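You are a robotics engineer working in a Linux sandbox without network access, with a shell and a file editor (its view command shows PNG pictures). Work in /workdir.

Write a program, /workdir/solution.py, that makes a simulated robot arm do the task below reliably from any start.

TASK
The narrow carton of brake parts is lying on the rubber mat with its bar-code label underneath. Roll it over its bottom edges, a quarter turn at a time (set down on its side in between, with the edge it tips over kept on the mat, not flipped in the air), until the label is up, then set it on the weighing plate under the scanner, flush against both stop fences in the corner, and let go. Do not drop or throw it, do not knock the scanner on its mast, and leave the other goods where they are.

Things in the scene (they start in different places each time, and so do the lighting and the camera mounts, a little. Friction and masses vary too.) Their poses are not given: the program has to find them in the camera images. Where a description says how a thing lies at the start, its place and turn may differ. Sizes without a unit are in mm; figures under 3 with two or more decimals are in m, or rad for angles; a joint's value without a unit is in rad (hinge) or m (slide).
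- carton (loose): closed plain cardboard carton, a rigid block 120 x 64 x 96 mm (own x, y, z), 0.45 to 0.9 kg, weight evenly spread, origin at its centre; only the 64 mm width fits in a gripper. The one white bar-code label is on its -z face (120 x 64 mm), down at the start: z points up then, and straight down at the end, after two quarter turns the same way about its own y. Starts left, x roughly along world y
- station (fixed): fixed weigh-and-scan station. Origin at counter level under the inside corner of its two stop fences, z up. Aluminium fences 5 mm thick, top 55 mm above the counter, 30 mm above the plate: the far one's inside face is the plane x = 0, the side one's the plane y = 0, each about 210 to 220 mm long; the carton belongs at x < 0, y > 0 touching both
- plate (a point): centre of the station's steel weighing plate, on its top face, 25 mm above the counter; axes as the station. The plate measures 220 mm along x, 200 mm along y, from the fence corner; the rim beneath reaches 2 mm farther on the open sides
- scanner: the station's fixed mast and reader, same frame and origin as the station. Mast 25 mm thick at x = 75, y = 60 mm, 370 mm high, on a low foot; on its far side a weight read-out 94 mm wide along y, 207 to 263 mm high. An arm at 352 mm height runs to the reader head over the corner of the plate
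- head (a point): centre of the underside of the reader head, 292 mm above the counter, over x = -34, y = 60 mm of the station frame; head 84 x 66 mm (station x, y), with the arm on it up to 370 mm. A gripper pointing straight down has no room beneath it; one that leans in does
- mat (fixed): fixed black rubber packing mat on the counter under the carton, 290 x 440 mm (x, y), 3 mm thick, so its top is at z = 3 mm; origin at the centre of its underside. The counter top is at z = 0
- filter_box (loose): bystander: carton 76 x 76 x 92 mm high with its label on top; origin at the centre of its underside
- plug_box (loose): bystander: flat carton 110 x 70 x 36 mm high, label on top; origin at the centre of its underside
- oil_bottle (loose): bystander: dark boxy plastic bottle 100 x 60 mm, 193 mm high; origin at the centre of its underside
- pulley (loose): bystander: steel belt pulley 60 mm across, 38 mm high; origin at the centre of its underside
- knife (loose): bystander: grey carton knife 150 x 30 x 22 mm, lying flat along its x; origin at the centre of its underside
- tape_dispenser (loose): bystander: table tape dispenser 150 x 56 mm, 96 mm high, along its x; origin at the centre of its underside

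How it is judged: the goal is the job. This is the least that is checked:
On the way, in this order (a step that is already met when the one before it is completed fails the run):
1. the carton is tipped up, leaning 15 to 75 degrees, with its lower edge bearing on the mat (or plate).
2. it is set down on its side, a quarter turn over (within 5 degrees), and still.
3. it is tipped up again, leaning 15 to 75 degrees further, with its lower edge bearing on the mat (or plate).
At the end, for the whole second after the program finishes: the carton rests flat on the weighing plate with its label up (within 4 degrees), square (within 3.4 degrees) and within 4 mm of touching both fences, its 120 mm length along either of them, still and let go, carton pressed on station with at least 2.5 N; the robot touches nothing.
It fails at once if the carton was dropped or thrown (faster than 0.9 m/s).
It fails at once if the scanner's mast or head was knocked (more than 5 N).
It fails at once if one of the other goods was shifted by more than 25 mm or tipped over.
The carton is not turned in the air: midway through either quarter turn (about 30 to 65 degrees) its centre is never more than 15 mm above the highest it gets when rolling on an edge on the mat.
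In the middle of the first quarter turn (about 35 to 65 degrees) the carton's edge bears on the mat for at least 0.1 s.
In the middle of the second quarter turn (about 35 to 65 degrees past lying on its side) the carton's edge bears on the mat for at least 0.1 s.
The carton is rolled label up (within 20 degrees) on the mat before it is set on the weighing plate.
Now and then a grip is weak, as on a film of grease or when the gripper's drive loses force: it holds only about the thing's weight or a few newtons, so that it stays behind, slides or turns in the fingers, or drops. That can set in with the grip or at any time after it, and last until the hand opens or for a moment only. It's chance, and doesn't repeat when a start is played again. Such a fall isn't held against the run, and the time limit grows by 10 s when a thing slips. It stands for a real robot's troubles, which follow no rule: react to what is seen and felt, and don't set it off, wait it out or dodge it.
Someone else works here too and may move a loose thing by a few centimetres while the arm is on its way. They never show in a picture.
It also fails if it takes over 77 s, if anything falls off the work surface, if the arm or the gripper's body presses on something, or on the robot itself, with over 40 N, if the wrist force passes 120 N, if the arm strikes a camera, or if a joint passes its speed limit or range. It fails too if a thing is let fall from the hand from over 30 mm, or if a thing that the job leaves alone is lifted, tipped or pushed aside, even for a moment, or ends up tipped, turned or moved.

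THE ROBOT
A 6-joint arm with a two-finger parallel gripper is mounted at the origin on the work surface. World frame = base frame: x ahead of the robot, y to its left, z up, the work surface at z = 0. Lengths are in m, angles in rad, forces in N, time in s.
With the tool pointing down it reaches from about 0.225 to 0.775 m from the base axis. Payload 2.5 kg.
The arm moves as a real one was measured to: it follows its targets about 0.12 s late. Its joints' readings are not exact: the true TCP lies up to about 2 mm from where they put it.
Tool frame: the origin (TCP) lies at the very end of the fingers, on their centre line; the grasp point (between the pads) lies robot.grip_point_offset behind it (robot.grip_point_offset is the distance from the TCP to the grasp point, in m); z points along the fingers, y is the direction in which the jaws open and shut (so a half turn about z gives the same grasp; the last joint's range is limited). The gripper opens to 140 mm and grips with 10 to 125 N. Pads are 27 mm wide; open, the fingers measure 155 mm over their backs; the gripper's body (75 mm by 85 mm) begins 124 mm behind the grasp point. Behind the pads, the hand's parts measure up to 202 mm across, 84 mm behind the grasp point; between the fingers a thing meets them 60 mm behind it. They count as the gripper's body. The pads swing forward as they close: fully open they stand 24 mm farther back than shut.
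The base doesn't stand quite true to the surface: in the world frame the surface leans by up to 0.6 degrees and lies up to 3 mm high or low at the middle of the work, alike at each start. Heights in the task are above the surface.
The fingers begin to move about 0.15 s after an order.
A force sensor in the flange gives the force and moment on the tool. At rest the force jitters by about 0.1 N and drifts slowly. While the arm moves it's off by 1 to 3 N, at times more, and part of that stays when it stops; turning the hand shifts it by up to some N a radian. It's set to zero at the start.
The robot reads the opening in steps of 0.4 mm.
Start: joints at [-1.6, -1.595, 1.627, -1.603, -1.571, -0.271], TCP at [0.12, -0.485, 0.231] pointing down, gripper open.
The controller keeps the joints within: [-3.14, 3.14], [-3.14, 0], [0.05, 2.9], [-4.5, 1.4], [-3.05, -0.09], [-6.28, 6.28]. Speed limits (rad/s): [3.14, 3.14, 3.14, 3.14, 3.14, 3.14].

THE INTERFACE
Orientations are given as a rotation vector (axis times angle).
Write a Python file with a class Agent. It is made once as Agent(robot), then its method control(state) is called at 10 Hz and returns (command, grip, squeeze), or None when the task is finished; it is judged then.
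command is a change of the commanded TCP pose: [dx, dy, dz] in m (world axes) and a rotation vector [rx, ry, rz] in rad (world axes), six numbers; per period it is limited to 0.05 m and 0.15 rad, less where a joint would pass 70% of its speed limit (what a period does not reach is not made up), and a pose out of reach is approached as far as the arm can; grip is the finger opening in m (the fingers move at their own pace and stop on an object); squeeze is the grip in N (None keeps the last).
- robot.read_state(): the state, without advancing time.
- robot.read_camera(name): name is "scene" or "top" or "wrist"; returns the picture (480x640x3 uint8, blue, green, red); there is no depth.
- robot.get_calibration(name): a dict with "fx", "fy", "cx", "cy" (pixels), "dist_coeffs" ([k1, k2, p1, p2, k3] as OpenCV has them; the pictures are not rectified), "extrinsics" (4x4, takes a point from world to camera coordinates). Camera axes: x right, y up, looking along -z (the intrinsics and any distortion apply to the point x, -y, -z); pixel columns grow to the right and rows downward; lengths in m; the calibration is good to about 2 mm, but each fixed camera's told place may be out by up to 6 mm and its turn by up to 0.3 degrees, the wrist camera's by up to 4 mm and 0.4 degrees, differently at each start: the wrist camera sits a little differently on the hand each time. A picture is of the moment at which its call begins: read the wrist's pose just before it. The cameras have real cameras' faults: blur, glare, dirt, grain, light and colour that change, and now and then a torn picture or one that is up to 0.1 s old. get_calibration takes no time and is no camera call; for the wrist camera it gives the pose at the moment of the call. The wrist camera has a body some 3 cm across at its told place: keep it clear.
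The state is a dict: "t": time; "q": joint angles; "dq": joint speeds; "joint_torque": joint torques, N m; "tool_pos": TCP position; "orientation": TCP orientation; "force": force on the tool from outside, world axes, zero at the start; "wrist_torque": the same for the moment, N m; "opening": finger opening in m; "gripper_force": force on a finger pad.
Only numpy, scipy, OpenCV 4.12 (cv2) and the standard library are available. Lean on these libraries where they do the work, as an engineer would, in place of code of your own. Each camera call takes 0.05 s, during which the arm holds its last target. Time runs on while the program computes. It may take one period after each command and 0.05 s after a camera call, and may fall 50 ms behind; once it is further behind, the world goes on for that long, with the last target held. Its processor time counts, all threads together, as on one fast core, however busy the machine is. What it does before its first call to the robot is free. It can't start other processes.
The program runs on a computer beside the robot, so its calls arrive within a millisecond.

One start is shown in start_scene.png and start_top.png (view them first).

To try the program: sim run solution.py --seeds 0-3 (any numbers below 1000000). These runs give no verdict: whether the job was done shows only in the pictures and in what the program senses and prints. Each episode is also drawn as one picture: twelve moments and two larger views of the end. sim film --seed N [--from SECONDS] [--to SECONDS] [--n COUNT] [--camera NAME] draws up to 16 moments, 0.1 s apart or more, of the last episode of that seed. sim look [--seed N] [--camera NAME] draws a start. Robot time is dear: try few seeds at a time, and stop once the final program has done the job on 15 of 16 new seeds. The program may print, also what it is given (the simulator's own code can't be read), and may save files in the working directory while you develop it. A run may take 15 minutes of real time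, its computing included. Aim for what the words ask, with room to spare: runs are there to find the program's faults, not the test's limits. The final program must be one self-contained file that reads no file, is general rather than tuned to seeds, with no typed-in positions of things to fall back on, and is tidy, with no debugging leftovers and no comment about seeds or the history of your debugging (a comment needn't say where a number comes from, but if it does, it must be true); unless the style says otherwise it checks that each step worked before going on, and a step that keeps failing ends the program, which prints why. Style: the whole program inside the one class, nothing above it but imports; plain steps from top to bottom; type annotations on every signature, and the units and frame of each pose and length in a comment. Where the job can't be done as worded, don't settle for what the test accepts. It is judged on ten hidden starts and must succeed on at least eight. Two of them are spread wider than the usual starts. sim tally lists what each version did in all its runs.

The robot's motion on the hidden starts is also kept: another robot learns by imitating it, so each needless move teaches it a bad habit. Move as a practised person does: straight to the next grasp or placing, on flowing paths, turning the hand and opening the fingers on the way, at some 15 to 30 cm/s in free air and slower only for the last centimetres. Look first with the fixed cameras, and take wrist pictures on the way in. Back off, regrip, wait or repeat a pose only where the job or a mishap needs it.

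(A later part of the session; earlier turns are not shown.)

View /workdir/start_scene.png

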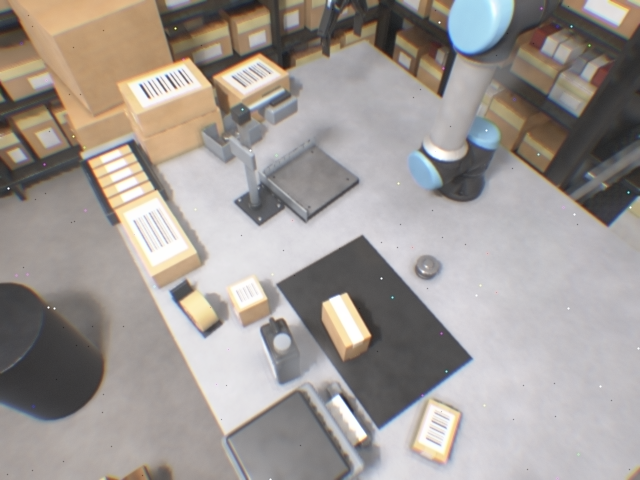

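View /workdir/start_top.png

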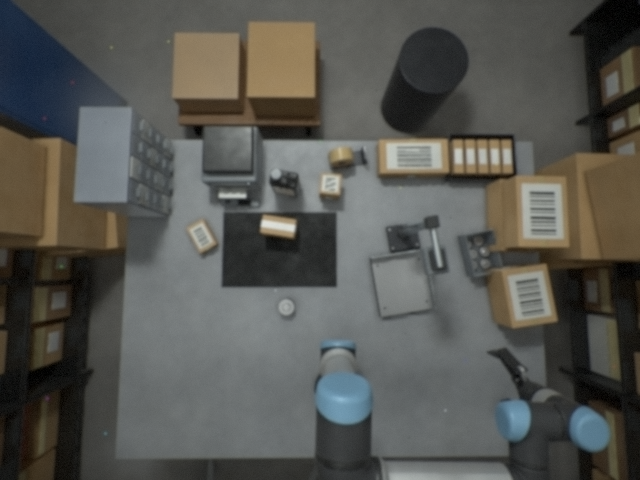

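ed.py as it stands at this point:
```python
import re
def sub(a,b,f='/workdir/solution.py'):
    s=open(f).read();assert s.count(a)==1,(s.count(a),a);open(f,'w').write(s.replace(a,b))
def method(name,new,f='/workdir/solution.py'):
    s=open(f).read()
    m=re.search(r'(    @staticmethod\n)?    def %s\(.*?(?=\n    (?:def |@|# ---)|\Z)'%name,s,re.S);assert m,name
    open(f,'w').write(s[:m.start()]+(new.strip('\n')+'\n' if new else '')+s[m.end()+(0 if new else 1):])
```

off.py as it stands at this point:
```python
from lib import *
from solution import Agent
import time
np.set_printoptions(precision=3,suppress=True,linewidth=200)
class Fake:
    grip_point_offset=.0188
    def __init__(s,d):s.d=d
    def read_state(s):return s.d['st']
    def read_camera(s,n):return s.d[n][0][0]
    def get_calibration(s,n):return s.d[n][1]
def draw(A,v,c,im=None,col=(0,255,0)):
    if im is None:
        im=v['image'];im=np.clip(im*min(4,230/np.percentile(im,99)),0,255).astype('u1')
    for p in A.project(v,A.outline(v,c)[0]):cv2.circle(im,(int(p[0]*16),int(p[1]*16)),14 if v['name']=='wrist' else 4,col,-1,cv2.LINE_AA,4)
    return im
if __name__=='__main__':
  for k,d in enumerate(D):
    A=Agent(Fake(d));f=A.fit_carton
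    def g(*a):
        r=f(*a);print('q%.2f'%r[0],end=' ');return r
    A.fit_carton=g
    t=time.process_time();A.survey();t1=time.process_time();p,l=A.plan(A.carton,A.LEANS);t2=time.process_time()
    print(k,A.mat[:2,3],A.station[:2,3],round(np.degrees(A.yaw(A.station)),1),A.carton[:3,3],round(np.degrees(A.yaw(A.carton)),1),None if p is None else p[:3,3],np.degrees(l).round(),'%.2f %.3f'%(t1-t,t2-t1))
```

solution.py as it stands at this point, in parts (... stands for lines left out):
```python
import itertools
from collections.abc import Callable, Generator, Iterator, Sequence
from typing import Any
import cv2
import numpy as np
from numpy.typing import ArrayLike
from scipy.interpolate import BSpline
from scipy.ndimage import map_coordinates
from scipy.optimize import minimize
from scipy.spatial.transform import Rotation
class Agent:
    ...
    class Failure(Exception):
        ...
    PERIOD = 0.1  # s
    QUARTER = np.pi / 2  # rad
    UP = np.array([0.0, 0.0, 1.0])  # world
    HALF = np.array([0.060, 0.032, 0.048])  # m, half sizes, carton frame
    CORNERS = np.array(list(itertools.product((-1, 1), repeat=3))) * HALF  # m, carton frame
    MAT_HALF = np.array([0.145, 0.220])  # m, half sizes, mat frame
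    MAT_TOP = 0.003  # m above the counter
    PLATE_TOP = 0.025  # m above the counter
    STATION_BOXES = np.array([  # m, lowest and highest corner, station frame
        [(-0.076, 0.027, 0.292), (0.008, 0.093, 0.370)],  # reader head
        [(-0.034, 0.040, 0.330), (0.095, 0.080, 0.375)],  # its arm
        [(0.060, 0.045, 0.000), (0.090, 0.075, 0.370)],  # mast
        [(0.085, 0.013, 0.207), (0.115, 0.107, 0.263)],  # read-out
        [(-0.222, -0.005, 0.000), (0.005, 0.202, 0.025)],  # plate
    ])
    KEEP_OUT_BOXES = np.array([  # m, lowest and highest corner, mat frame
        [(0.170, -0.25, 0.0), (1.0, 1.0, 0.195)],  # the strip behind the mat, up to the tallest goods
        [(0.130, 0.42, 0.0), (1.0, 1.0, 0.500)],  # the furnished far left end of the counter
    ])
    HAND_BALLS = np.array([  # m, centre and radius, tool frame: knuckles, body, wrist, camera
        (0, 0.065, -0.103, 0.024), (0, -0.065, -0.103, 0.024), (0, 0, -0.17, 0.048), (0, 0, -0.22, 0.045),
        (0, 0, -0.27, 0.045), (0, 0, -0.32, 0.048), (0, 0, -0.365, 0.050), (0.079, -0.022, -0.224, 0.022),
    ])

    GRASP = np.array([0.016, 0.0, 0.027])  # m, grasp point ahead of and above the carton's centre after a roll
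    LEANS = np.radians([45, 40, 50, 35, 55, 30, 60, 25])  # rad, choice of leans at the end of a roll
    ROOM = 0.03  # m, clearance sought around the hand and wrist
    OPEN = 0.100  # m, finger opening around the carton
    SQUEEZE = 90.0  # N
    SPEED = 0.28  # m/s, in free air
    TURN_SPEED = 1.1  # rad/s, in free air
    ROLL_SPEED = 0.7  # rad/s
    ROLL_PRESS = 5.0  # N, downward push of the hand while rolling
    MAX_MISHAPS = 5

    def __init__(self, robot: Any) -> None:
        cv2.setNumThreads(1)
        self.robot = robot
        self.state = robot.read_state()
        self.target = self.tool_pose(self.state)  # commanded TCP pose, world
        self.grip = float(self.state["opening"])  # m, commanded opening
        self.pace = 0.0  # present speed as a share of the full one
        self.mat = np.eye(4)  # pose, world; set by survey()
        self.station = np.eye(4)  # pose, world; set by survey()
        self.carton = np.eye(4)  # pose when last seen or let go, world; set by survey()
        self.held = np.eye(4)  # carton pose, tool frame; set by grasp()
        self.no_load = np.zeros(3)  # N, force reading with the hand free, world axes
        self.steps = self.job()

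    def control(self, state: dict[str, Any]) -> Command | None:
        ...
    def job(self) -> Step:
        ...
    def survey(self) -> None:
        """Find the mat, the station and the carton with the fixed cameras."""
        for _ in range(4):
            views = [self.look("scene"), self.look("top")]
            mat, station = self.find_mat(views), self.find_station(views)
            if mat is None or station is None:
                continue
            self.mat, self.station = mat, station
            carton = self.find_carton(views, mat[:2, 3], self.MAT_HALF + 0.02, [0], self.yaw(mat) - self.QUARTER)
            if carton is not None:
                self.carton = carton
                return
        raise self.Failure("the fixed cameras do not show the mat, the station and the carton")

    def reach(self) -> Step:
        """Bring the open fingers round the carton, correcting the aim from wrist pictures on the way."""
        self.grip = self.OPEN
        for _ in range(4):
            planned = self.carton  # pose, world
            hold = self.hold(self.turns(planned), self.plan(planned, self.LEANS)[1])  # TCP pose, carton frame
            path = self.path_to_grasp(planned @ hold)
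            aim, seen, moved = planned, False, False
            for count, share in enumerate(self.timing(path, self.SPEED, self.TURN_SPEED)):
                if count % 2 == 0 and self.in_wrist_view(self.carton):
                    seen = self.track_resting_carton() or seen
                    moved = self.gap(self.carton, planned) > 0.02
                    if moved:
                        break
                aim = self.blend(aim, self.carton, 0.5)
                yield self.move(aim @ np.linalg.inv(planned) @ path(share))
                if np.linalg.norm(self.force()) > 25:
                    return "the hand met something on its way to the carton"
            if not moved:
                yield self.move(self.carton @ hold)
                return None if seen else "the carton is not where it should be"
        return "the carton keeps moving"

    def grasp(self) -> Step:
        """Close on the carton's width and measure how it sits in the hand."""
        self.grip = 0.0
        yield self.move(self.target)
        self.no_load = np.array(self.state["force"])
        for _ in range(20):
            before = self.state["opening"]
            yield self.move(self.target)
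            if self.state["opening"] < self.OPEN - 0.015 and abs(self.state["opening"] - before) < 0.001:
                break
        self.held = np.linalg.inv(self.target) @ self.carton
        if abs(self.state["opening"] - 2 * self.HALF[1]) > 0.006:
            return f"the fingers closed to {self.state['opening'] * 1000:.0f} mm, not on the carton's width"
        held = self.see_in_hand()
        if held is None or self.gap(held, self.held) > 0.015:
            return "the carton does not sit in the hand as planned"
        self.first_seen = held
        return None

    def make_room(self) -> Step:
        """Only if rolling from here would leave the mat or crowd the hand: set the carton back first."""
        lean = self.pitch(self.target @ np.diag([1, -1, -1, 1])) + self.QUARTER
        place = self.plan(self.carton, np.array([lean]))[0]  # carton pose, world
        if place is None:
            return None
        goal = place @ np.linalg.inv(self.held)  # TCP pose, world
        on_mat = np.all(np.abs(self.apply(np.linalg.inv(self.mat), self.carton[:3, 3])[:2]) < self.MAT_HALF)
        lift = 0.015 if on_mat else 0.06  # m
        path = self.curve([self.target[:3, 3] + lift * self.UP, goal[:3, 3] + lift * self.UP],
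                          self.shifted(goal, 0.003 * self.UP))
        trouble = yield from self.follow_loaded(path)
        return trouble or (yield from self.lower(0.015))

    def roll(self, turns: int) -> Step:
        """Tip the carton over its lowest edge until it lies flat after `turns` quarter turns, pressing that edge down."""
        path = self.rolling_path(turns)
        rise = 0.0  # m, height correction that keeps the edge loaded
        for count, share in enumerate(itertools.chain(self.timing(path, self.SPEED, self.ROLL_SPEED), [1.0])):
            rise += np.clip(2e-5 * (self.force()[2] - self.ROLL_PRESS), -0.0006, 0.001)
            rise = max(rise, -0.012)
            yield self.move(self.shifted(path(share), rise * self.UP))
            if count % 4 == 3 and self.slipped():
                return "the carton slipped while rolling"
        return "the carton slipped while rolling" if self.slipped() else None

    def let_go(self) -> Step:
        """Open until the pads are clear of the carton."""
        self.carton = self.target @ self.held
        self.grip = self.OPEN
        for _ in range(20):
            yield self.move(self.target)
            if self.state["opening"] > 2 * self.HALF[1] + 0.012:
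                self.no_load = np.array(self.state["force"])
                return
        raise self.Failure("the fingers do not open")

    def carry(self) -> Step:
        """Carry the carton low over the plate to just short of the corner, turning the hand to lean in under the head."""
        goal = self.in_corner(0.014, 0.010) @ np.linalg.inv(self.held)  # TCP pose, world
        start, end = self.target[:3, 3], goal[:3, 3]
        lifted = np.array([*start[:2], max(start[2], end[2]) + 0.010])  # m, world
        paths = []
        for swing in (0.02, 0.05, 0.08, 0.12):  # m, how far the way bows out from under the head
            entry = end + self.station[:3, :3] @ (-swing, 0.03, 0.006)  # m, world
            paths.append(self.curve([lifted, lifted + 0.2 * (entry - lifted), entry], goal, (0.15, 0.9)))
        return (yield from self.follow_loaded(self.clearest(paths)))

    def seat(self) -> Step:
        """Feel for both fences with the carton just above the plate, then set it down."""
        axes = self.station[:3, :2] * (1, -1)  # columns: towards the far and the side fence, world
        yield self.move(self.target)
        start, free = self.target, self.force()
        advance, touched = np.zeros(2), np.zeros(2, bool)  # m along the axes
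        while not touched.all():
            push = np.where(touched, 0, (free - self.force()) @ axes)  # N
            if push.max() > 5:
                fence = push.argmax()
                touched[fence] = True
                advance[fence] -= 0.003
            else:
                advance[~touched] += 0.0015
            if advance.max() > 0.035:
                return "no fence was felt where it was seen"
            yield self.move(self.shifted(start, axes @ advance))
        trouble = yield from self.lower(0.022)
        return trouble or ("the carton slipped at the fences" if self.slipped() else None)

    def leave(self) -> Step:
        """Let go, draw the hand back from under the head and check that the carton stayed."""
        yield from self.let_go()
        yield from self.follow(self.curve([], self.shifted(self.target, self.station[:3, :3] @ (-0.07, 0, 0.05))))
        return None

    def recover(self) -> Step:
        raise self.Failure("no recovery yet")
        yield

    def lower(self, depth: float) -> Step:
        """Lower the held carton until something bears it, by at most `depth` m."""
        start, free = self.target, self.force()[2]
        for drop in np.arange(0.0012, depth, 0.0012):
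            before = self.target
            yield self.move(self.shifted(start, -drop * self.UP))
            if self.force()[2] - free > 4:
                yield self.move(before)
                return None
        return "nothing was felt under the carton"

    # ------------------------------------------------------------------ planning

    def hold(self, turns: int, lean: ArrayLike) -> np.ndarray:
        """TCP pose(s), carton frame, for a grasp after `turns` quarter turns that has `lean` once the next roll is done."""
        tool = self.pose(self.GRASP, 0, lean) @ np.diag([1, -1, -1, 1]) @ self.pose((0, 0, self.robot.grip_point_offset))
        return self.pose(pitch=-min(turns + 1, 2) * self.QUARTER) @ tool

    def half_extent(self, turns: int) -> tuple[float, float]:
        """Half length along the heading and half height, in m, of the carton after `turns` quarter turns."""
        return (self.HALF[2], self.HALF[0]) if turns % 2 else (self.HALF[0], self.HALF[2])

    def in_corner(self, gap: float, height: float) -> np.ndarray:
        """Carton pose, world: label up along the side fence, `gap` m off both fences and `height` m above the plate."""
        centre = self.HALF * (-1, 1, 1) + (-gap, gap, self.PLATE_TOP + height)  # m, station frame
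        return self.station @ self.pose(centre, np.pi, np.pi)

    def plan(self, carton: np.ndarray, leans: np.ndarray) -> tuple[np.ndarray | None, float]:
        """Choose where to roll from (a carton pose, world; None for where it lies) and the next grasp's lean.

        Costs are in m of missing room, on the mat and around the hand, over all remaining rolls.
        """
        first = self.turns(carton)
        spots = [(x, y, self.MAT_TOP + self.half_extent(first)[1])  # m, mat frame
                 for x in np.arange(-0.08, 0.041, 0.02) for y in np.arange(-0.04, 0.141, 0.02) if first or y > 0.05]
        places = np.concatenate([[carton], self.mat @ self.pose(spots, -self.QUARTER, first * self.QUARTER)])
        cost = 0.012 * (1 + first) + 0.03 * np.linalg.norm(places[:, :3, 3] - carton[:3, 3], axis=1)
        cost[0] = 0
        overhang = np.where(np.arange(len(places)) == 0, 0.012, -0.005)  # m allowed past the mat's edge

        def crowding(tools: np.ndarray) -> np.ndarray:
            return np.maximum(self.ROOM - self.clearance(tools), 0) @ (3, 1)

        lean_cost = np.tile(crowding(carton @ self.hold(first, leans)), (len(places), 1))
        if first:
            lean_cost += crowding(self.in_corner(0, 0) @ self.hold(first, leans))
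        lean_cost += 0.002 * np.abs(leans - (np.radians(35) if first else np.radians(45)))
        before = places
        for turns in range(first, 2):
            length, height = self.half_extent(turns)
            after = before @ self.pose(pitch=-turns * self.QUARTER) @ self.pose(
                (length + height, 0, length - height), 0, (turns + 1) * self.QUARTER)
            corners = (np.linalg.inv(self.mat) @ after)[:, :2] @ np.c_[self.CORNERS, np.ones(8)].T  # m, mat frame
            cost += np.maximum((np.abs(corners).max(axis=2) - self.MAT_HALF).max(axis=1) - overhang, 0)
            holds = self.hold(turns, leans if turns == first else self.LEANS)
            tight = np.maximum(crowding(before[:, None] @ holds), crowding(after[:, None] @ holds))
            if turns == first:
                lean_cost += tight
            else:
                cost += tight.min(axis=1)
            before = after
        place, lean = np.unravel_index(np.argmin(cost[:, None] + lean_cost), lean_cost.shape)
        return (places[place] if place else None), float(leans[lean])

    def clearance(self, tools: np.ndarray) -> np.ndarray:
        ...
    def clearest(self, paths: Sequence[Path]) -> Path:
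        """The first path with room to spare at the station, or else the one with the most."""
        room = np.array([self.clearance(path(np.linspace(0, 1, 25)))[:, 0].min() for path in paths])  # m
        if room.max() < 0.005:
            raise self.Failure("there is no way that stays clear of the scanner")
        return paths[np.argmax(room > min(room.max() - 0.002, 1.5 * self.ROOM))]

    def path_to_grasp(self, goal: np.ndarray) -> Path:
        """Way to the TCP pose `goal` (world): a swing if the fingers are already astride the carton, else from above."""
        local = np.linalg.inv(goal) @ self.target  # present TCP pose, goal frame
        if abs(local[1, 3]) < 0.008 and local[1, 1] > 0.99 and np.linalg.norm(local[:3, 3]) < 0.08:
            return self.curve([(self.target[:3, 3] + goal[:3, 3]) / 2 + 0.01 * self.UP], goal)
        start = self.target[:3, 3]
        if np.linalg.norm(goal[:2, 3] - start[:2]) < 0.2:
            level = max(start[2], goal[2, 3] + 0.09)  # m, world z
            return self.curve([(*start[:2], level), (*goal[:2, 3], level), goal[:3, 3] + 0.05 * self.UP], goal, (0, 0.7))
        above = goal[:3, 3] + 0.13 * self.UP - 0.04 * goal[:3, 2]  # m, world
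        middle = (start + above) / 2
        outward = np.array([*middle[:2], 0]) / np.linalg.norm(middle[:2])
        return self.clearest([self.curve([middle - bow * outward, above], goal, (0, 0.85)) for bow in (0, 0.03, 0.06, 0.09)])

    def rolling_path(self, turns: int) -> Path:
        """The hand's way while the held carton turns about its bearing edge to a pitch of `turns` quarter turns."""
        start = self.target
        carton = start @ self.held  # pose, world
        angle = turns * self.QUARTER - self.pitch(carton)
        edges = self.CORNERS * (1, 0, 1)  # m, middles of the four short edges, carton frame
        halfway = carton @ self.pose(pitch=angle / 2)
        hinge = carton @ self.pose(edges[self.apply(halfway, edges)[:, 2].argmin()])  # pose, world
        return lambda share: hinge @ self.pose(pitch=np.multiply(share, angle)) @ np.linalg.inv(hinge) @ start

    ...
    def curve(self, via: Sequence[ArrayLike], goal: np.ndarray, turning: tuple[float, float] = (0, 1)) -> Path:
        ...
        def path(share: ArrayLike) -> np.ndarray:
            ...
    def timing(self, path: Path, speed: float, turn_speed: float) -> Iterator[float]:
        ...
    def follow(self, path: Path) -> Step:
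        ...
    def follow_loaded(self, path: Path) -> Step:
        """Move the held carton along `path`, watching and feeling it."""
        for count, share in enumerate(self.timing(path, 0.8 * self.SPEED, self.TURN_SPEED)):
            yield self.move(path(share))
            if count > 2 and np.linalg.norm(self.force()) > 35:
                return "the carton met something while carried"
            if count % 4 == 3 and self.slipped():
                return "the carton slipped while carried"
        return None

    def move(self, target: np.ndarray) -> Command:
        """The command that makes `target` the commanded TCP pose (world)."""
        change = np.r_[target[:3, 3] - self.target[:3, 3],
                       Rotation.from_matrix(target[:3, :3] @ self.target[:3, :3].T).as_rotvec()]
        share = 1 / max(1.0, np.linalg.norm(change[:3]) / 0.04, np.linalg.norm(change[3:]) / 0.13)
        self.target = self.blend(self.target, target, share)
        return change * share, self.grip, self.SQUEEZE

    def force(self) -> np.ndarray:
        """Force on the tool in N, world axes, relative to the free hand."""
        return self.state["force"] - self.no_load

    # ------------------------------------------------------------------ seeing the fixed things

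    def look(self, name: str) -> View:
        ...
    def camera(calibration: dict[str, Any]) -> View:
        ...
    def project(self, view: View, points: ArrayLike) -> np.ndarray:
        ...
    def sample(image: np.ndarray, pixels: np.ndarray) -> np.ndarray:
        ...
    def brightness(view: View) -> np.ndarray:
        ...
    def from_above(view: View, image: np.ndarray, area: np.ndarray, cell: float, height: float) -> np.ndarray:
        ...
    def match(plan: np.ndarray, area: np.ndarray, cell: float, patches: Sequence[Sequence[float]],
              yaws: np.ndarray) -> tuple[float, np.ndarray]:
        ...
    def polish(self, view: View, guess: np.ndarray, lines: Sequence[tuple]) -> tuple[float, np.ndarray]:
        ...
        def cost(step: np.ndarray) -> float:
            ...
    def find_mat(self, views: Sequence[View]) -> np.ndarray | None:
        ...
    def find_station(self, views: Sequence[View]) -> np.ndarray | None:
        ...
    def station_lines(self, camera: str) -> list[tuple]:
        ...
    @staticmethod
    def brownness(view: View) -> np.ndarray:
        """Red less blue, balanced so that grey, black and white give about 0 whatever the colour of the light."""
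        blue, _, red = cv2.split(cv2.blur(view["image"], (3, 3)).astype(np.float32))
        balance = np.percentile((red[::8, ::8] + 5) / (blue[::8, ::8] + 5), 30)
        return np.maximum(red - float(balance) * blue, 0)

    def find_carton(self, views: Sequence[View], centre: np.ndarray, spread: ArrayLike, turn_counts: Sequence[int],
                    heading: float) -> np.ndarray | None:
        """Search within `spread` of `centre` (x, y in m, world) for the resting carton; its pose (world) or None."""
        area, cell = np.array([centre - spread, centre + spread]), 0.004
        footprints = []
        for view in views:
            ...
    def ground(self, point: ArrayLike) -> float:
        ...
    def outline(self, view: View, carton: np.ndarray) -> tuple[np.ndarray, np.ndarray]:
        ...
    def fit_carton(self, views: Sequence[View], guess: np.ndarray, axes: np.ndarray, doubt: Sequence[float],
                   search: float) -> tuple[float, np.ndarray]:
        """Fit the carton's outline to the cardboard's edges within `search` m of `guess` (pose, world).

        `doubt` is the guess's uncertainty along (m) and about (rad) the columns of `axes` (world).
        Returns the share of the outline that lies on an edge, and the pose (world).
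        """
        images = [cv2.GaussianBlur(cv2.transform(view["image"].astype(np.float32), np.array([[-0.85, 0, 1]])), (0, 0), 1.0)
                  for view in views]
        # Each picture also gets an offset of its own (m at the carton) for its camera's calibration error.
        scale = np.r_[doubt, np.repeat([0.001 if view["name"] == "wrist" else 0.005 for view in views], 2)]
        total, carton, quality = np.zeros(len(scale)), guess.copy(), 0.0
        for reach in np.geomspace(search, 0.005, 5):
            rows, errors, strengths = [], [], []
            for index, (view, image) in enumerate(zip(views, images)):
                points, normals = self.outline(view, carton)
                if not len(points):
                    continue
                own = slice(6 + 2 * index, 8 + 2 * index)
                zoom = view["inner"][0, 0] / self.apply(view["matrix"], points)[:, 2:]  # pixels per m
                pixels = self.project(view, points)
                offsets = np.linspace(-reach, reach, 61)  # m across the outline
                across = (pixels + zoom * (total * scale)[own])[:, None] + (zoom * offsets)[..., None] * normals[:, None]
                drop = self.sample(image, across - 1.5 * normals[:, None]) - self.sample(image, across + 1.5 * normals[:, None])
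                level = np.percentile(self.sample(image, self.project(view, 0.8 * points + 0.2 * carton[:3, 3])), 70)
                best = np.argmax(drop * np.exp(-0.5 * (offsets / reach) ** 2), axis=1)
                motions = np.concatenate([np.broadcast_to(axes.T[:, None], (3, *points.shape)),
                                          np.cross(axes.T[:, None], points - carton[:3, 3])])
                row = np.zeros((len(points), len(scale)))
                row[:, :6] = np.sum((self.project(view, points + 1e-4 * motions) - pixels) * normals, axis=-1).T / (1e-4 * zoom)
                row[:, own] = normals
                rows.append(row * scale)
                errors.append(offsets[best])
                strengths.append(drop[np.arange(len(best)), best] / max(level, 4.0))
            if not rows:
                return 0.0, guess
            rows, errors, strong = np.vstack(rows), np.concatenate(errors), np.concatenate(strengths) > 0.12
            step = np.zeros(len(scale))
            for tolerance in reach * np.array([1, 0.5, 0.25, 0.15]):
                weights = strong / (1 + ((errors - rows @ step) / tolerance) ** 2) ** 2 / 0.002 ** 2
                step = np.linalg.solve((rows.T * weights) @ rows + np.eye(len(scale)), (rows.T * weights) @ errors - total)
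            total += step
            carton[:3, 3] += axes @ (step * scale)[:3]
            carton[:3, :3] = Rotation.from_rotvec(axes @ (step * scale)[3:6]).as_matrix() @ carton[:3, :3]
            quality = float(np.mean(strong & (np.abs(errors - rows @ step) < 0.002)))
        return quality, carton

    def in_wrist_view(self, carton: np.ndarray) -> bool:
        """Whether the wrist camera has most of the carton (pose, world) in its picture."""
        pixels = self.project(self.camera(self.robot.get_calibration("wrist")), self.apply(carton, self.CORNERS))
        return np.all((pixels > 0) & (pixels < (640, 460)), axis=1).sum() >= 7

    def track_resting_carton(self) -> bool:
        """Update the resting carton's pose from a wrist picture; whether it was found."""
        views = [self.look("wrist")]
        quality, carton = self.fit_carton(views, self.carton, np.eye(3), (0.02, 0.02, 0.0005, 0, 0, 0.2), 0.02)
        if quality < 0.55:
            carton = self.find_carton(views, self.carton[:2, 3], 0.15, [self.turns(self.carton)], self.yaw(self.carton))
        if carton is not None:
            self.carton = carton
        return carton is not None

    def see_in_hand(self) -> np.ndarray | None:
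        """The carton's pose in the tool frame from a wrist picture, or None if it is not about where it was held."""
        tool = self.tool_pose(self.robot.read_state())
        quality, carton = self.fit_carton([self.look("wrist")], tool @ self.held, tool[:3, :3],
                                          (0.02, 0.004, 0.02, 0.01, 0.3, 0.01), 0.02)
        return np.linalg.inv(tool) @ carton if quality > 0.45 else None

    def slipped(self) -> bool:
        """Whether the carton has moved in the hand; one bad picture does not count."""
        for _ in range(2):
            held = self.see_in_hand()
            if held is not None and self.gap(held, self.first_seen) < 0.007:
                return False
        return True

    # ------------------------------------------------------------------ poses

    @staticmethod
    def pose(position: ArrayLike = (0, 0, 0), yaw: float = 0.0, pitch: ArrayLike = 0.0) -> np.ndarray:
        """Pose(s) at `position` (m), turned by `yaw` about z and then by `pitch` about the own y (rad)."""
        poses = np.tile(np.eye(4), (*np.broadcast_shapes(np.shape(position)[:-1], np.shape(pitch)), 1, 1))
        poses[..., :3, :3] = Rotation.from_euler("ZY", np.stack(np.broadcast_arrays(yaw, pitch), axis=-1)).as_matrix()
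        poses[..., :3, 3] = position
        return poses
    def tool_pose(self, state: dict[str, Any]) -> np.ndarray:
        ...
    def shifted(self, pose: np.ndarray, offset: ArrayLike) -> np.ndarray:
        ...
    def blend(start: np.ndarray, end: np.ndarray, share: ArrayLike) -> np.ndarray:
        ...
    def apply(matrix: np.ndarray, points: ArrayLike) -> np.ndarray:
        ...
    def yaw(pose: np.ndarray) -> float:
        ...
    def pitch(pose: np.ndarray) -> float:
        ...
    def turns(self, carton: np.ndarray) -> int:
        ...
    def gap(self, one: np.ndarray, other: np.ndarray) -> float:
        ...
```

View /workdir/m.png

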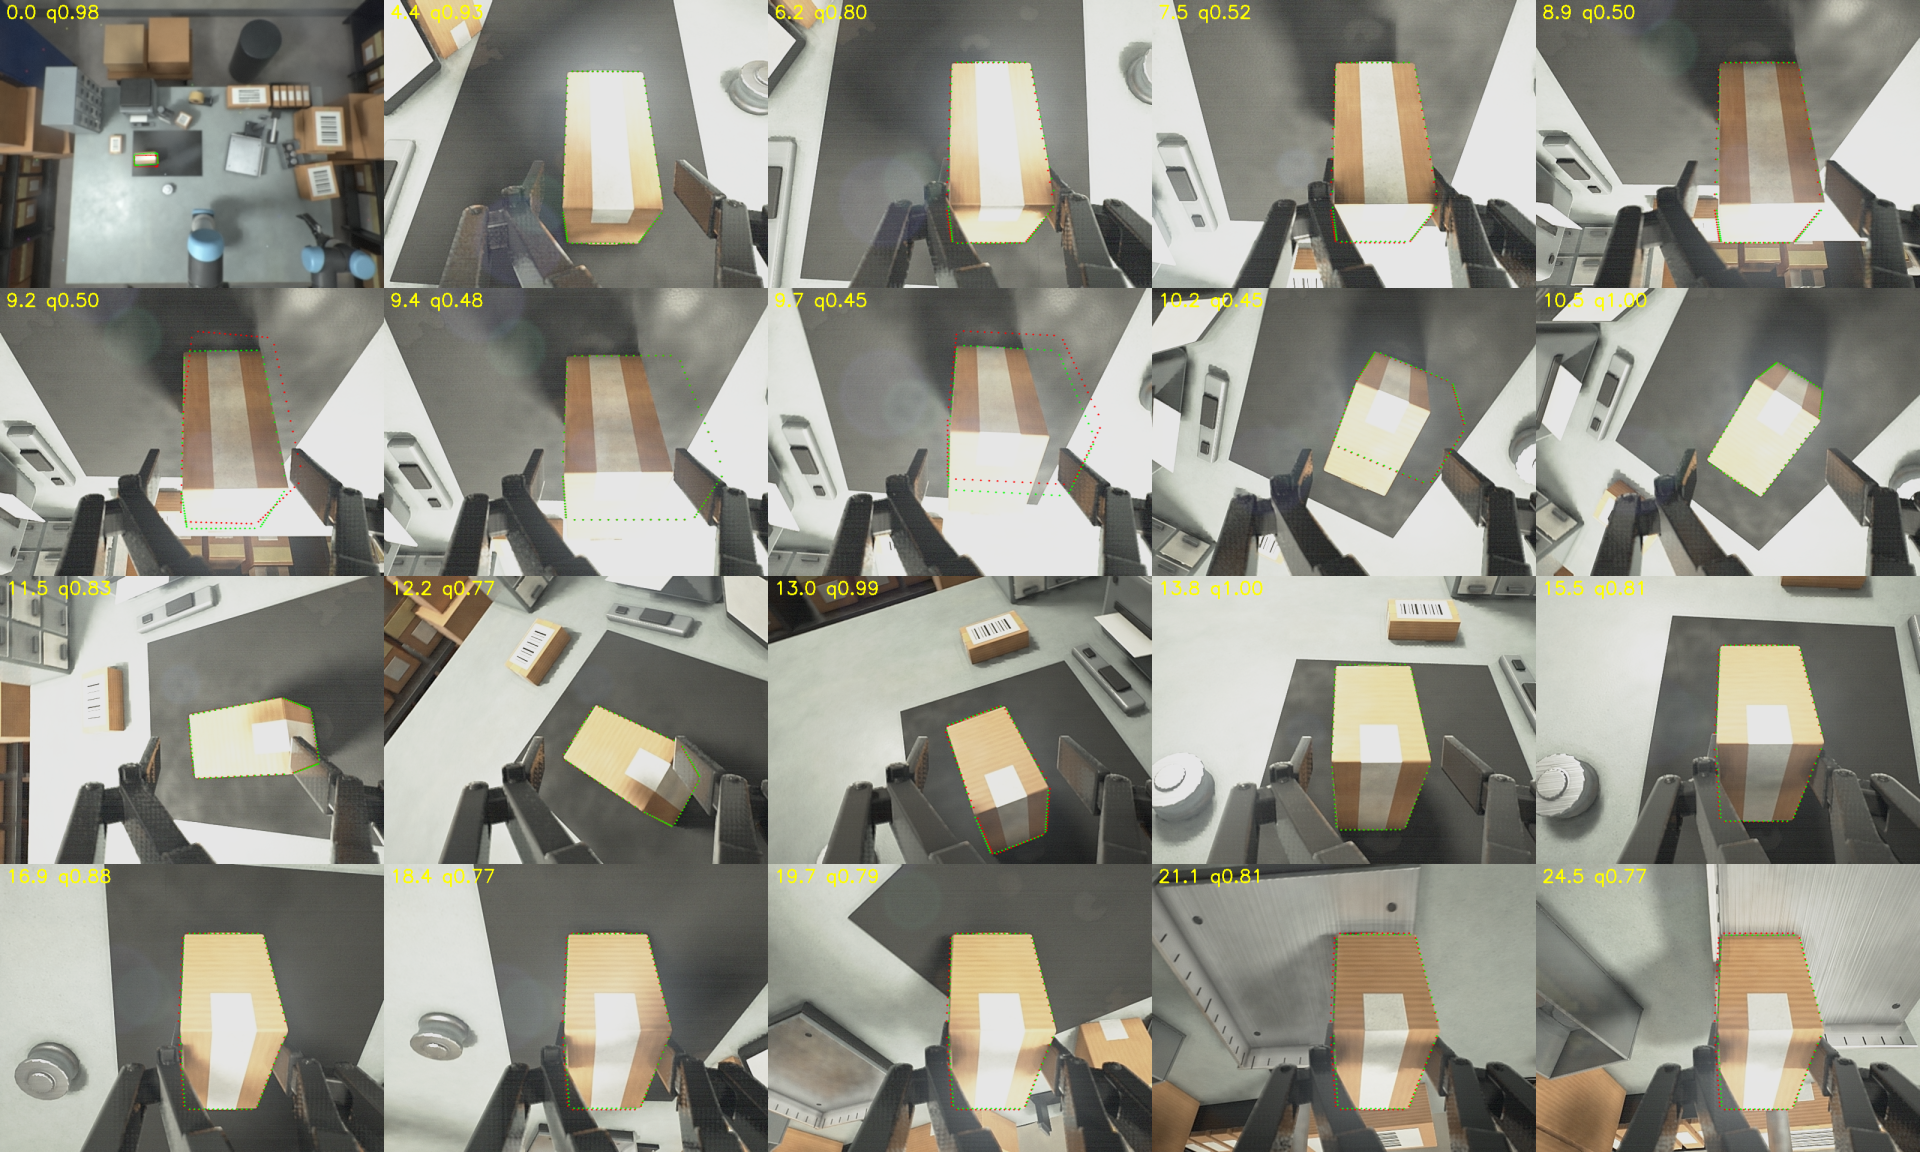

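```bash
cd /workdir; python3 - <<'E'
from ed import *
sub('''        self.held = np.eye(4)  # carton pose, tool frame; set by grasp()
''','''        self.held = np.eye(4)  # carton pose, tool frame; set by grasp()
        self.first_seen = self.last_seen = np.eye(4)  # the same as the wrist camera saw it at the grasp, and last
''')
sub('''            carton = self.find_carton(views, mat[:2, 3], self.MAT_HALF + 0.02, [0], self.yaw(mat) - self.QUARTER)
            if carton is not None:
                self.carton = carton
                return
''','''            quality, self.carton = self.find_carton(views, mat @ self.pose(yaw=-self.QUARTER), self.MAT_HALF + 0.03, 1.0, 0)
            if quality > self.GOOD_FIT:
                return
''')
sub("    MAX_MISHAPS = 5\n","    GOOD_FIT = 0.55  # share of the carton's outline that must lie on edges in a picture\n    MAX_MISHAPS = 5\n")
sub("SQUEEZE = 90.0","SQUEEZE = 100.0")
method('reach','''
    def reach(self) -> Step:
        """Bring the open fingers round the carton, correcting the aim from pictures taken on the way."""
        self.grip = self.OPEN
        for _ in range(4):
            planned = self.carton  # pose, world
            hold = self.hold(self.turns(planned), self.plan(planned, self.LEANS)[1])  # TCP pose, carton frame
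            goal = aim = planned @ hold  # TCP poses, world
            path, seen = self.path_to_grasp(goal), False
            for count, share in enumerate(self.timing(path, self.SPEED, self.TURN_SPEED)):
                if count % 3 == 2 and np.linalg.norm(goal[:3, 3] - self.target[:3, 3]) < 0.25:
                    camera = "wrist" if self.in_wrist_view(self.carton) else "scene"
                    seen = self.track_resting_carton(camera) and camera == "wrist"
                    if self.gap(self.carton, planned) > 0.022:
                        break
                aim = self.blend(aim, self.carton @ hold, 0.5)
                target = self.shifted(path(share), aim[:3, 3] - goal[:3, 3])
                target[:3, :3] = aim[:3, :3] @ goal[:3, :3].T @ target[:3, :3]
                yield self.move(target)
                if np.linalg.norm(self.force()) > 25:
                    return "the hand met something on its way to the carton"
            else:
                if not seen and not self.track_resting_carton("wrist"):
                    return "the carton is not where it should be"
                if self.gap(self.carton, aim @ np.linalg.inv(hold)) < 0.008:
                    yield self.move(self.carton @ hold)
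                    return None
        return "the carton keeps moving"
''')
method('grasp','''
    def grasp(self) -> Step:
        """Close on the carton's width and see how it sits in the hand."""
        self.held = np.linalg.inv(self.target) @ self.carton
        self.grip = 0.0
        yield self.move(self.target)
        self.no_load = np.array(self.state["force"])
        for _ in range(20):
            before = self.state["opening"]  # m
            yield self.move(self.target)
            stalled = before < self.OPEN - 0.015 and abs(self.state["opening"] - before) < 0.001
            if stalled or self.state["gripper_force"] > 0.8 * self.SQUEEZE:
                break
        if not self.gripping():
            return f"the fingers closed to {self.state['opening'] * 1000:.0f} mm, not on the carton's width"
        for _ in range(3):
            quality, self.first_seen = self.see_in_hand([self.held])
            if quality > self.GOOD_FIT - 0.1 and self.gap(self.first_seen, self.held) < 0.012:
                return None
        return "the carton does not sit in the hand as planned"
''')
sub("2e-5 *","3e-5 *")
sub("""self.ROLL_PRESS), -0.0006, 0.001)
            rise = max(rise, -0.012)
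""","""self.ROLL_PRESS), -0.0006, 0.002)
            rise = max(rise, -0.010)
""")
sub("""            if count % 4 == 3 and self.slipped():
                return "the carton slipped while rolling"
""","""            if np.linalg.norm(self.force()) > 45:
                return "the carton jammed while rolling"
            if count % 4 == 3 and share < 0.98 and self.slipped():
                return "the carton slipped while rolling"
""")
sub("itertools.chain(self.timing(path, self.SPEED, self.ROLL_SPEED), [1.0])","self.timing(path, self.SPEED, self.ROLL_SPEED)")
sub("2 * self.HALF[1] + 0.012:","2 * self.HALF[1] + 0.006:")
sub("self.in_corner(0.014, 0.010)","self.in_corner(0.014)")
sub("self.in_corner(0, 0)","self.in_corner(0)")
method('in_corner','''
    def in_corner(self, gap: float) -> np.ndarray:
        """Carton pose, world: label up along the side fence, `gap` m off both fences and the plate."""
        centre = (self.HALF + gap) * (-1, 1, 1) + self.PLATE_TOP * self.UP  # m, station frame
        return self.station @ self.pose(centre, np.pi, np.pi)
''')
sub("max(start[2], end[2]) + 0.010]","max(start[2] + 0.02, end[2] + 0.006)]")
sub("self.curve([lifted, lifted + 0.2 * (entry - lifted), entry], goal, (0.15, 0.9))","self.curve([lifted, lifted + 0.12 * (entry - lifted), entry], goal, (0.25, 0.97))")
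method('seat','''
    def seat(self) -> Step:
        """Feel into the corner: stop at each of the fences and the plate as it is touched, then rest the carton on the plate."""
        axes = self.station[:3, :3] * (1, -1, -1)  # columns: towards the far fence, the side fence, the plate; world
        start, free = self.target, self.force()
        advance, touched = np.zeros(3), np.zeros(3, bool)  # m along the axes
        while not touched[:2].all():
            advance[~touched] += 0.0016
            if advance.max() > 0.034:
                return "the corner was not felt where it was seen"
            yield self.move(self.shifted(start, axes @ advance))
            push = (free - self.force()) @ axes  # N
            own = np.where(touched, 0, push - 0.8 * np.maximum(push[touched], 0).sum())  # N beyond what friction explains
            if own.max() > 4.5:
                face = own.argmax()
                reached = (self.state["tool_pos"] - start[:3, 3]) @ axes[:, face]  # m
                advance[face] = reached - push[face] / self.STIFFNESS - (0.001 if face == 2 else 0.0002)
                touched[face] = True
        yield self.move(self.shifted(start, axes @ advance))
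        trouble = yield from self.lower(0.034 - advance[2], free[2])
        return trouble or ("the carton slipped at the fences" if self.slipped() else None)
''')
sub("    GOOD_FIT =","    STIFFNESS = 10000.0  # N/m, of the held carton against something hard\n    GOOD_FIT =")
method('leave','''
    def leave(self) -> Step:
        """Let go, draw the hand back from under the head and check that the carton stayed."""
        seated = self.target @ self.last_seen  # carton pose, world
        yield from self.let_go()
        yield from self.follow(self.curve([], self.shifted(self.target, self.station[:3, :3] @ (-0.06, 0, 0.055))))
        if not (self.track_resting_carton("wrist") or self.track_resting_carton("wrist")):
            return "the carton is not seen in the corner"
        drift = (self.carton[:3, 3] - seated[:3, 3]) @ self.station[:3, :2] * (-1, 1)  # m away from the two fences
        return "the carton moved off a fence when let go" if drift.max() > 0.004 else None
''')
method('recover','''
    def recover(self) -> Step:
        """Stop, put the carton down if the fingers still have it, let go and see how it lies."""
        self.pace = 0.0
        yield self.move(self.blend(self.target, self.tool_pose(self.robot.read_state()), 0.7))
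        yield self.move(self.target)
        between_fingers = self.gripping() and (yield from self.put_down())
        if self.grip == 0:
            yield from self.let_go()
        if between_fingers and self.relocate(["wrist"]):
            return
        away = [self.curve([], self.shifted(self.target, lift * self.UP - 0.07 * self.target[:3, 2])) for lift in (0.04, 0)]
        yield from self.follow(self.clearest(away))
        if not any(self.relocate(cameras) for cameras in (["scene", "wrist"], ["wrist"], ["scene"], ["scene", "top"])):
            raise self.Failure("the carton is lost, or lies so that its width cannot be gripped")

    def put_down(self) -> Step:
        """Lower a carton that has slipped and ease it onto its nearest face; whether it was found in the hand."""
        pads = self.pose((0, 0, -self.robot.grip_point_offset))  # pose, tool frame
        down = -self.target[2, :3]  # tool frame
        quality, held = self.see_in_hand([self.pose(drop * down) @ pads @ self.pose(pitch=angle) @ np.linalg.inv(pads) @ self.held
                                          for drop in (0, 0.025) for angle in (0, -0.35, 0.35, -0.7, 0.7)])
        if quality < self.GOOD_FIT:
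            return False
        self.held = held
        carton = self.target @ held  # pose, world
        height = min(corner[2] - self.ground(corner) for corner in self.apply(carton, self.CORNERS))  # m
        if height > 0.004:
            yield from self.lower(height + 0.004, self.force()[2])
        turns = min(max(round((self.pitch(carton) - 0.1) / self.QUARTER), 0), 2)
        if abs(self.pitch(carton) - turns * self.QUARTER) > 0.1:
            path = self.rolling_path(turns)
            for share in self.timing(path, self.SPEED, self.ROLL_SPEED):
                if self.clearance(path(share))[0] < 0.015 or np.linalg.norm(self.force()) > 30:
                    self.pace = 0.0
                    break
                yield self.move(path(share))
        return True
''')
method('lower','''
    def lower(self, depth: float, free: float) -> Step:
        """Lower the held carton, by at most `depth` m, until the upward force has risen from `free` N."""
        start = self.target
        for count, drop in enumerate(np.arange(0.001, depth, 0.0012)):
            before = self.target
            yield self.move(self.shifted(start, -drop * self.UP))
            if count and self.force()[2] - free > 4.5:
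                yield self.move(before)
                return None
        return "nothing was felt under the carton"
''')
sub("self.lower(0.015)","self.lower(0.016, self.force()[2])")
sub("self.shifted(goal, 0.003 * self.UP))","self.shifted(goal, 0.004 * self.UP))")
sub("""        lift = 0.015 if on_mat else 0.06  # m
""","""        if on_mat:
            goal[2, 3] = self.target[2, 3]
        lift = 0.012 if on_mat else 0.06  # m
""")
sub("""        overhang = np.where(np.arange(len(places)) == 0, 0.012, -0.005)  # m allowed past the mat's edge
""","""        overhang = np.array([(0.005, 0.025)] + [(-0.01, 0)] * len(spots))  # m allowed past the mat's edges, mat frame
""")
sub("(np.abs(corners).max(axis=2) - self.MAT_HALF).max(axis=1) - overhang, 0)","(np.abs(corners).max(axis=2) - self.MAT_HALF - overhang).max(axis=1), 0) * 2")
method('path_to_grasp','''
    def path_to_grasp(self, goal: np.ndarray) -> Path:
        """Way to the TCP pose `goal` (world): a swing if the fingers are already astride the carton, else from above."""
        start, end = self.target[:3, 3], goal[:3, 3]  # m, world
        local = np.linalg.inv(goal) @ self.target  # present TCP pose, goal frame
        if abs(local[1, 3]) < 0.008 and local[1, 1] > 0.99 and np.linalg.norm(end - start) < 0.12:
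            return self.curve([(start + end) / 2 + 0.008 * self.UP], goal)
        if np.linalg.norm(end[:2] - start[:2]) < 0.25:
            paths = []
            for lift, back in ((0.07, 0.03), (0.02, 0.09)):  # m upwards and back along the fingers
                above = end + lift * self.UP - back * goal[:3, 2]  # m, world
                out = start + (above - end) * (above[2] - start[2]) / (above[2] - end[2])  # m, world
                paths.append(self.curve([out] * bool(start[2] < above[2] - 0.02) + [above, (above + end) / 2], goal, (0, 0.7)))
            return self.clearest(paths)
        above = end + 0.13 * self.UP - 0.04 * goal[:3, 2]  # m, world
        middle = (start + above) / 2
        outward = np.array([*middle[:2], 0]) / np.linalg.norm(middle[:2])
        return self.clearest([self.curve([middle - bow * outward, above], goal, (0, 0.9)) for bow in (0, 0.03, 0.06, 0.09)])
''')
sub('''    def force(self)''','''    def gripping(self) -> bool:
        """Whether the fingers are shut on something as wide as the carton."""
        return self.grip == 0 and abs(self.state["opening"] - 2 * self.HALF[1]) < 0.007

    def force(self)''')
method('find_carton','''
    def find_carton(self, views: Sequence[View], near: np.ndarray, spread: ArrayLike, swivel: float,
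                    turns: int) -> tuple[float, np.ndarray]:
        """Search for the carton at rest after `turns` quarter turns; the fit's quality and the pose (world).

        It is sought within `spread` (m, world x and y) and `swivel` (rad of heading) of the pose `near` (world).
        """
        area, cell = np.array([near[:2, 3] - spread, near[:2, 3] + spread]), 0.004  # m, world
        footprints = []
        for view in views:
            brown = self.brownness(view)
            slices = [cv2.morphologyEx(self.from_above(view, brown, area, cell, height), cv2.MORPH_CLOSE, np.ones((15, 15)))
                      for height in (0.03, 0.09)]
            footprints.append(np.minimum(np.min(slices, axis=0) / (0.6 * np.percentile(slices, 98.5) + 1), 1))
        (x, z), y = self.half_extent(turns), self.HALF[1]
        patches = [(-x - 0.015, x + 0.015, -y - 0.015, y + 0.015, 0), (-x, x, -y, y, 1)]
        _, (x, y, yaw) = self.match(np.mean(footprints, axis=0), area, cell, patches,
                                    self.yaw(near) + np.arange(-swivel, swivel, 0.1))
        guesses = [self.pose((x, y, self.ground((x, y, 0)) + z), heading, turns * self.QUARTER) for heading in (yaw, self.yaw(near))]
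        return max((self.fit_carton(views, guess, np.eye(3), self.RESTING, 0.025) for guess in guesses), key=lambda fit: fit[0])
''')
sub("    MAX_MISHAPS = 5\n","""    RESTING = (0.02, 0.02, 0.002, 0, 0, 0.2)  # m and rad, world axes: how far a resting carton may be from a guess
    IN_HAND = (0.02, 0.004, 0.02, 0.01, 0.3, 0.01)  # the same for a held carton, tool axes
    MAX_MISHAPS = 5
""")
sub("rows, errors, strengths = [], [], []","rows, errors, strengths, readable = [], [], [], []")
sub("""            if not rows:
""","""                readable.append(self.sample(view["image"][..., 0], pixels) < 235)  # not burnt out
            if not rows:
""")
sub("""            quality = float(np.mean(strong & (np.abs(errors - rows @ step) < 0.002)))
""","""            hits = strong & (np.abs(errors - rows @ step) < 0.002)
            quality = float(hits.sum() / max((hits | np.concatenate(readable)).sum(), 50))
""")
sub("axis=1).sum() >= 7","axis=1).sum() >= 6")
method('track_resting_carton','''
    def track_resting_carton(self, camera: str) -> bool:
        """Update the resting carton's pose from `camera`; whether it was found. A jump needs two pictures that agree."""
        expected = self.carton  # pose, world
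        for _ in range(2):
            views = [self.look(camera)]
            quality, carton = self.fit_carton(views, expected, np.eye(3), self.RESTING, 0.02)
            if quality < self.GOOD_FIT + 0.1:
                other = self.find_carton(views, expected, 0.16, 0.6, self.turns(expected))
                quality, carton = other if other[0] > quality + 0.1 else (quality, carton)
            if quality < self.GOOD_FIT:
                return False
            if min(self.gap(carton, expected), self.gap(carton, self.carton)) < 0.012:
                self.carton = carton
                return True
            expected = carton
        return False

    def relocate(self, cameras: Sequence[str]) -> bool:
        """After a mishap, find the carton near where it last was: on either of two faces, or aslant on the plate's edge."""
        views = [self.look(camera) for camera in cameras]
        last, fits = self.carton, []
        for turns in (0, 1) if self.pitch(last) < self.QUARTER else (1, 2):
            centre = (*last[:2, 3], self.ground(last[:3, 3]) + self.half_extent(turns)[1])  # m, world
            fits.append(self.fit_carton(views, self.pose(centre, self.yaw(last), turns * self.QUARTER), np.eye(3), self.RESTING, 0.03))
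            fits.append(self.find_carton(views, last, 0.2, 0.9, turns))
        quality, carton = max(fits, key=lambda fit: fit[0])
        if len({self.ground(corner) for corner in self.apply(carton, 1.1 * self.CORNERS)}) > 1:
            for _ in range(2):
                quality, carton = self.fit_carton(views, carton, np.eye(3), (0.02, 0.02, 0.02, 0.2, 0.2, 0.2), 0.02)
        if quality > self.GOOD_FIT + 0.05:
            self.carton = carton
        return quality > self.GOOD_FIT + 0.05
''')
method('see_in_hand','''
    def see_in_hand(self, guesses: Sequence[np.ndarray]) -> tuple[float, np.ndarray]:
        """The best fit to a wrist picture from `guesses` (carton poses, tool frame): its quality and pose (tool frame)."""
        tool = self.tool_pose(self.robot.read_state())
        views = [self.look("wrist")]
        quality, carton = max((self.fit_carton(views, tool @ guess, tool[:3, :3], self.IN_HAND, 0.02) for guess in guesses),
                              key=lambda fit: fit[0])
        return quality, np.linalg.inv(tool) @ carton
''')
method('slipped','''
    def slipped(self) -> bool:
        """Whether the carton has slid or turned in the hand; a bad picture or two do not count."""
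        for _ in range(3):
            quality, seen = self.see_in_hand([self.first_seen])
            change = np.linalg.inv(self.first_seen) @ seen
            slide, turn = np.linalg.norm(change[:3, 3]), Rotation.from_matrix(change[:3, :3]).magnitude()  # m, rad
            if quality > self.GOOD_FIT - 0.15 and slide < 0.008 and turn < 0.07:
                self.last_seen = seen
                return False
        return True
''')
E
python3 off.py; cat solution.py wrap.txt > dbg.py; sim run dbg.py --seeds 1-3
```

```text
q0.98 q0.98 0 [0.514 0.212] [ 0.583 -0.386] -11.2 [0.481 0.333 0.052] -86.1 None 45.0 0.52 0.010
q0.93 q0.93 1 [0.52  0.212] [ 0.595 -0.391] 0.8 [0.521 0.345 0.052] -74.3 [0.52  0.352 0.051] 45.0 0.32 0.012
q1.00 q0.99 2 [0.514 0.218] [ 0.609 -0.307] 10.6 [0.464 0.165 0.051] -96.1 [0.454 0.278 0.051] 45.0 0.33 0.012
q1.00 q1.00 3 [0.52  0.206] [ 0.624 -0.263] 1.8 [0.513 0.197 0.052] -94.5 [0.48  0.266 0.051] 45.0 0.39 0.016
q0.95 q0.95 4 [0.514 0.212] [ 0.531 -0.317] -9.7 [0.423 0.308 0.051] -102.0 [0.434 0.312 0.051] 45.0 0.32 0.014
q0.89 q0.89 5 [0.514 0.206] [ 0.523 -0.301] 7.2 [0.446 0.288 0.051] -79.3 None 40.0 0.46 0.019
q0.98 q0.98 6 [0.514 0.212] [ 0.5   -0.252] -2.6 [0.466 0.349 0.051] -89.7 None 45.0 0.46 0.015
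q0.98 q0.98 7 [0.514 0.212] [ 0.577 -0.349] -6.2 [0.53  0.211 0.051] -88.3 [0.534 0.272 0.051] 45.0 0.39 0.012
q1.00 q1.00 8 [0.52  0.212] [ 0.53  -0.352] -0.9 [0.518 0.237 0.052] -95.7 [0.52  0.272 0.051] 45.0 0.32 0.013
q0.92 q0.89 9 [0.514 0.212] [ 0.64  -0.289] -8.8 [0.422 0.147 0.051] -80.1 [0.434 0.272 0.051] 45.0 0.30 0.011
seed 1: ran (23.08 s, 0.18 s of it while the program computed)
  peaks (forces smoothed over 0.04 s; joint_speed as a share of its limit): {'wrist_N': 61.62, 'joint_speed': 0.46}
  printed:
    Done at 21.7 s: the carton is label up in the corner.
    /workdir/data/run_217821808.pkl reach@0.0 grasp@4.2 make_room@4.6 roll@6.2 let_go@9.3 reach@9.5 grasp@12.2 roll@12.6 carry@15.7 seat@18.4 leave@20.7 @21.7
seed 2: ran (24.08 s, 0.23 s of it while the program computed)
  peaks (forces smoothed over 0.04 s; joint_speed as a share of its limit): {'wrist_N': 102.91, 'joint_speed': 0.41}; upsets: ['carton was moved 19 mm at 3.4 s']
  printed:
    Done at 22.7 s: the carton is label up in the corner.
    /workdir/data/run_217827473.pkl reach@0.0 grasp@5.0 make_room@5.4 roll@6.5 let_go@9.6 reach@9.9 grasp@12.5 roll@12.9 carry@16.1 seat@19.2 leave@21.7 @22.7
seed 3: ran (23.23 s, 0.23 s of it while the program computed)
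  peaks (forces smoothed over 0.04 s; joint_speed as a share of its limit): {'wrist_N': 103.19, 'joint_speed': 0.42}; upsets: ['carton was moved 25 mm at 2.5 s']
  printed:
    Done at 21.8 s: the carton is label up in the corner.
    /workdir/data/run_217816282.pkl reach@0.0 grasp@4.6 make_room@5.0 roll@6.4 let_go@9.5 reach@9.8 grasp@12.5 roll@12.9 carry@16.1 seat@18.7 leave@20.8 @21.8
seed 1 drawn, picture: /workdir/pics/film_14_1.png
seed 2 drawn, picture: /workdir/pics/film_14_2.png
seed 3 drawn, picture: /workdir/pics/film_14_3.png
3 run
```

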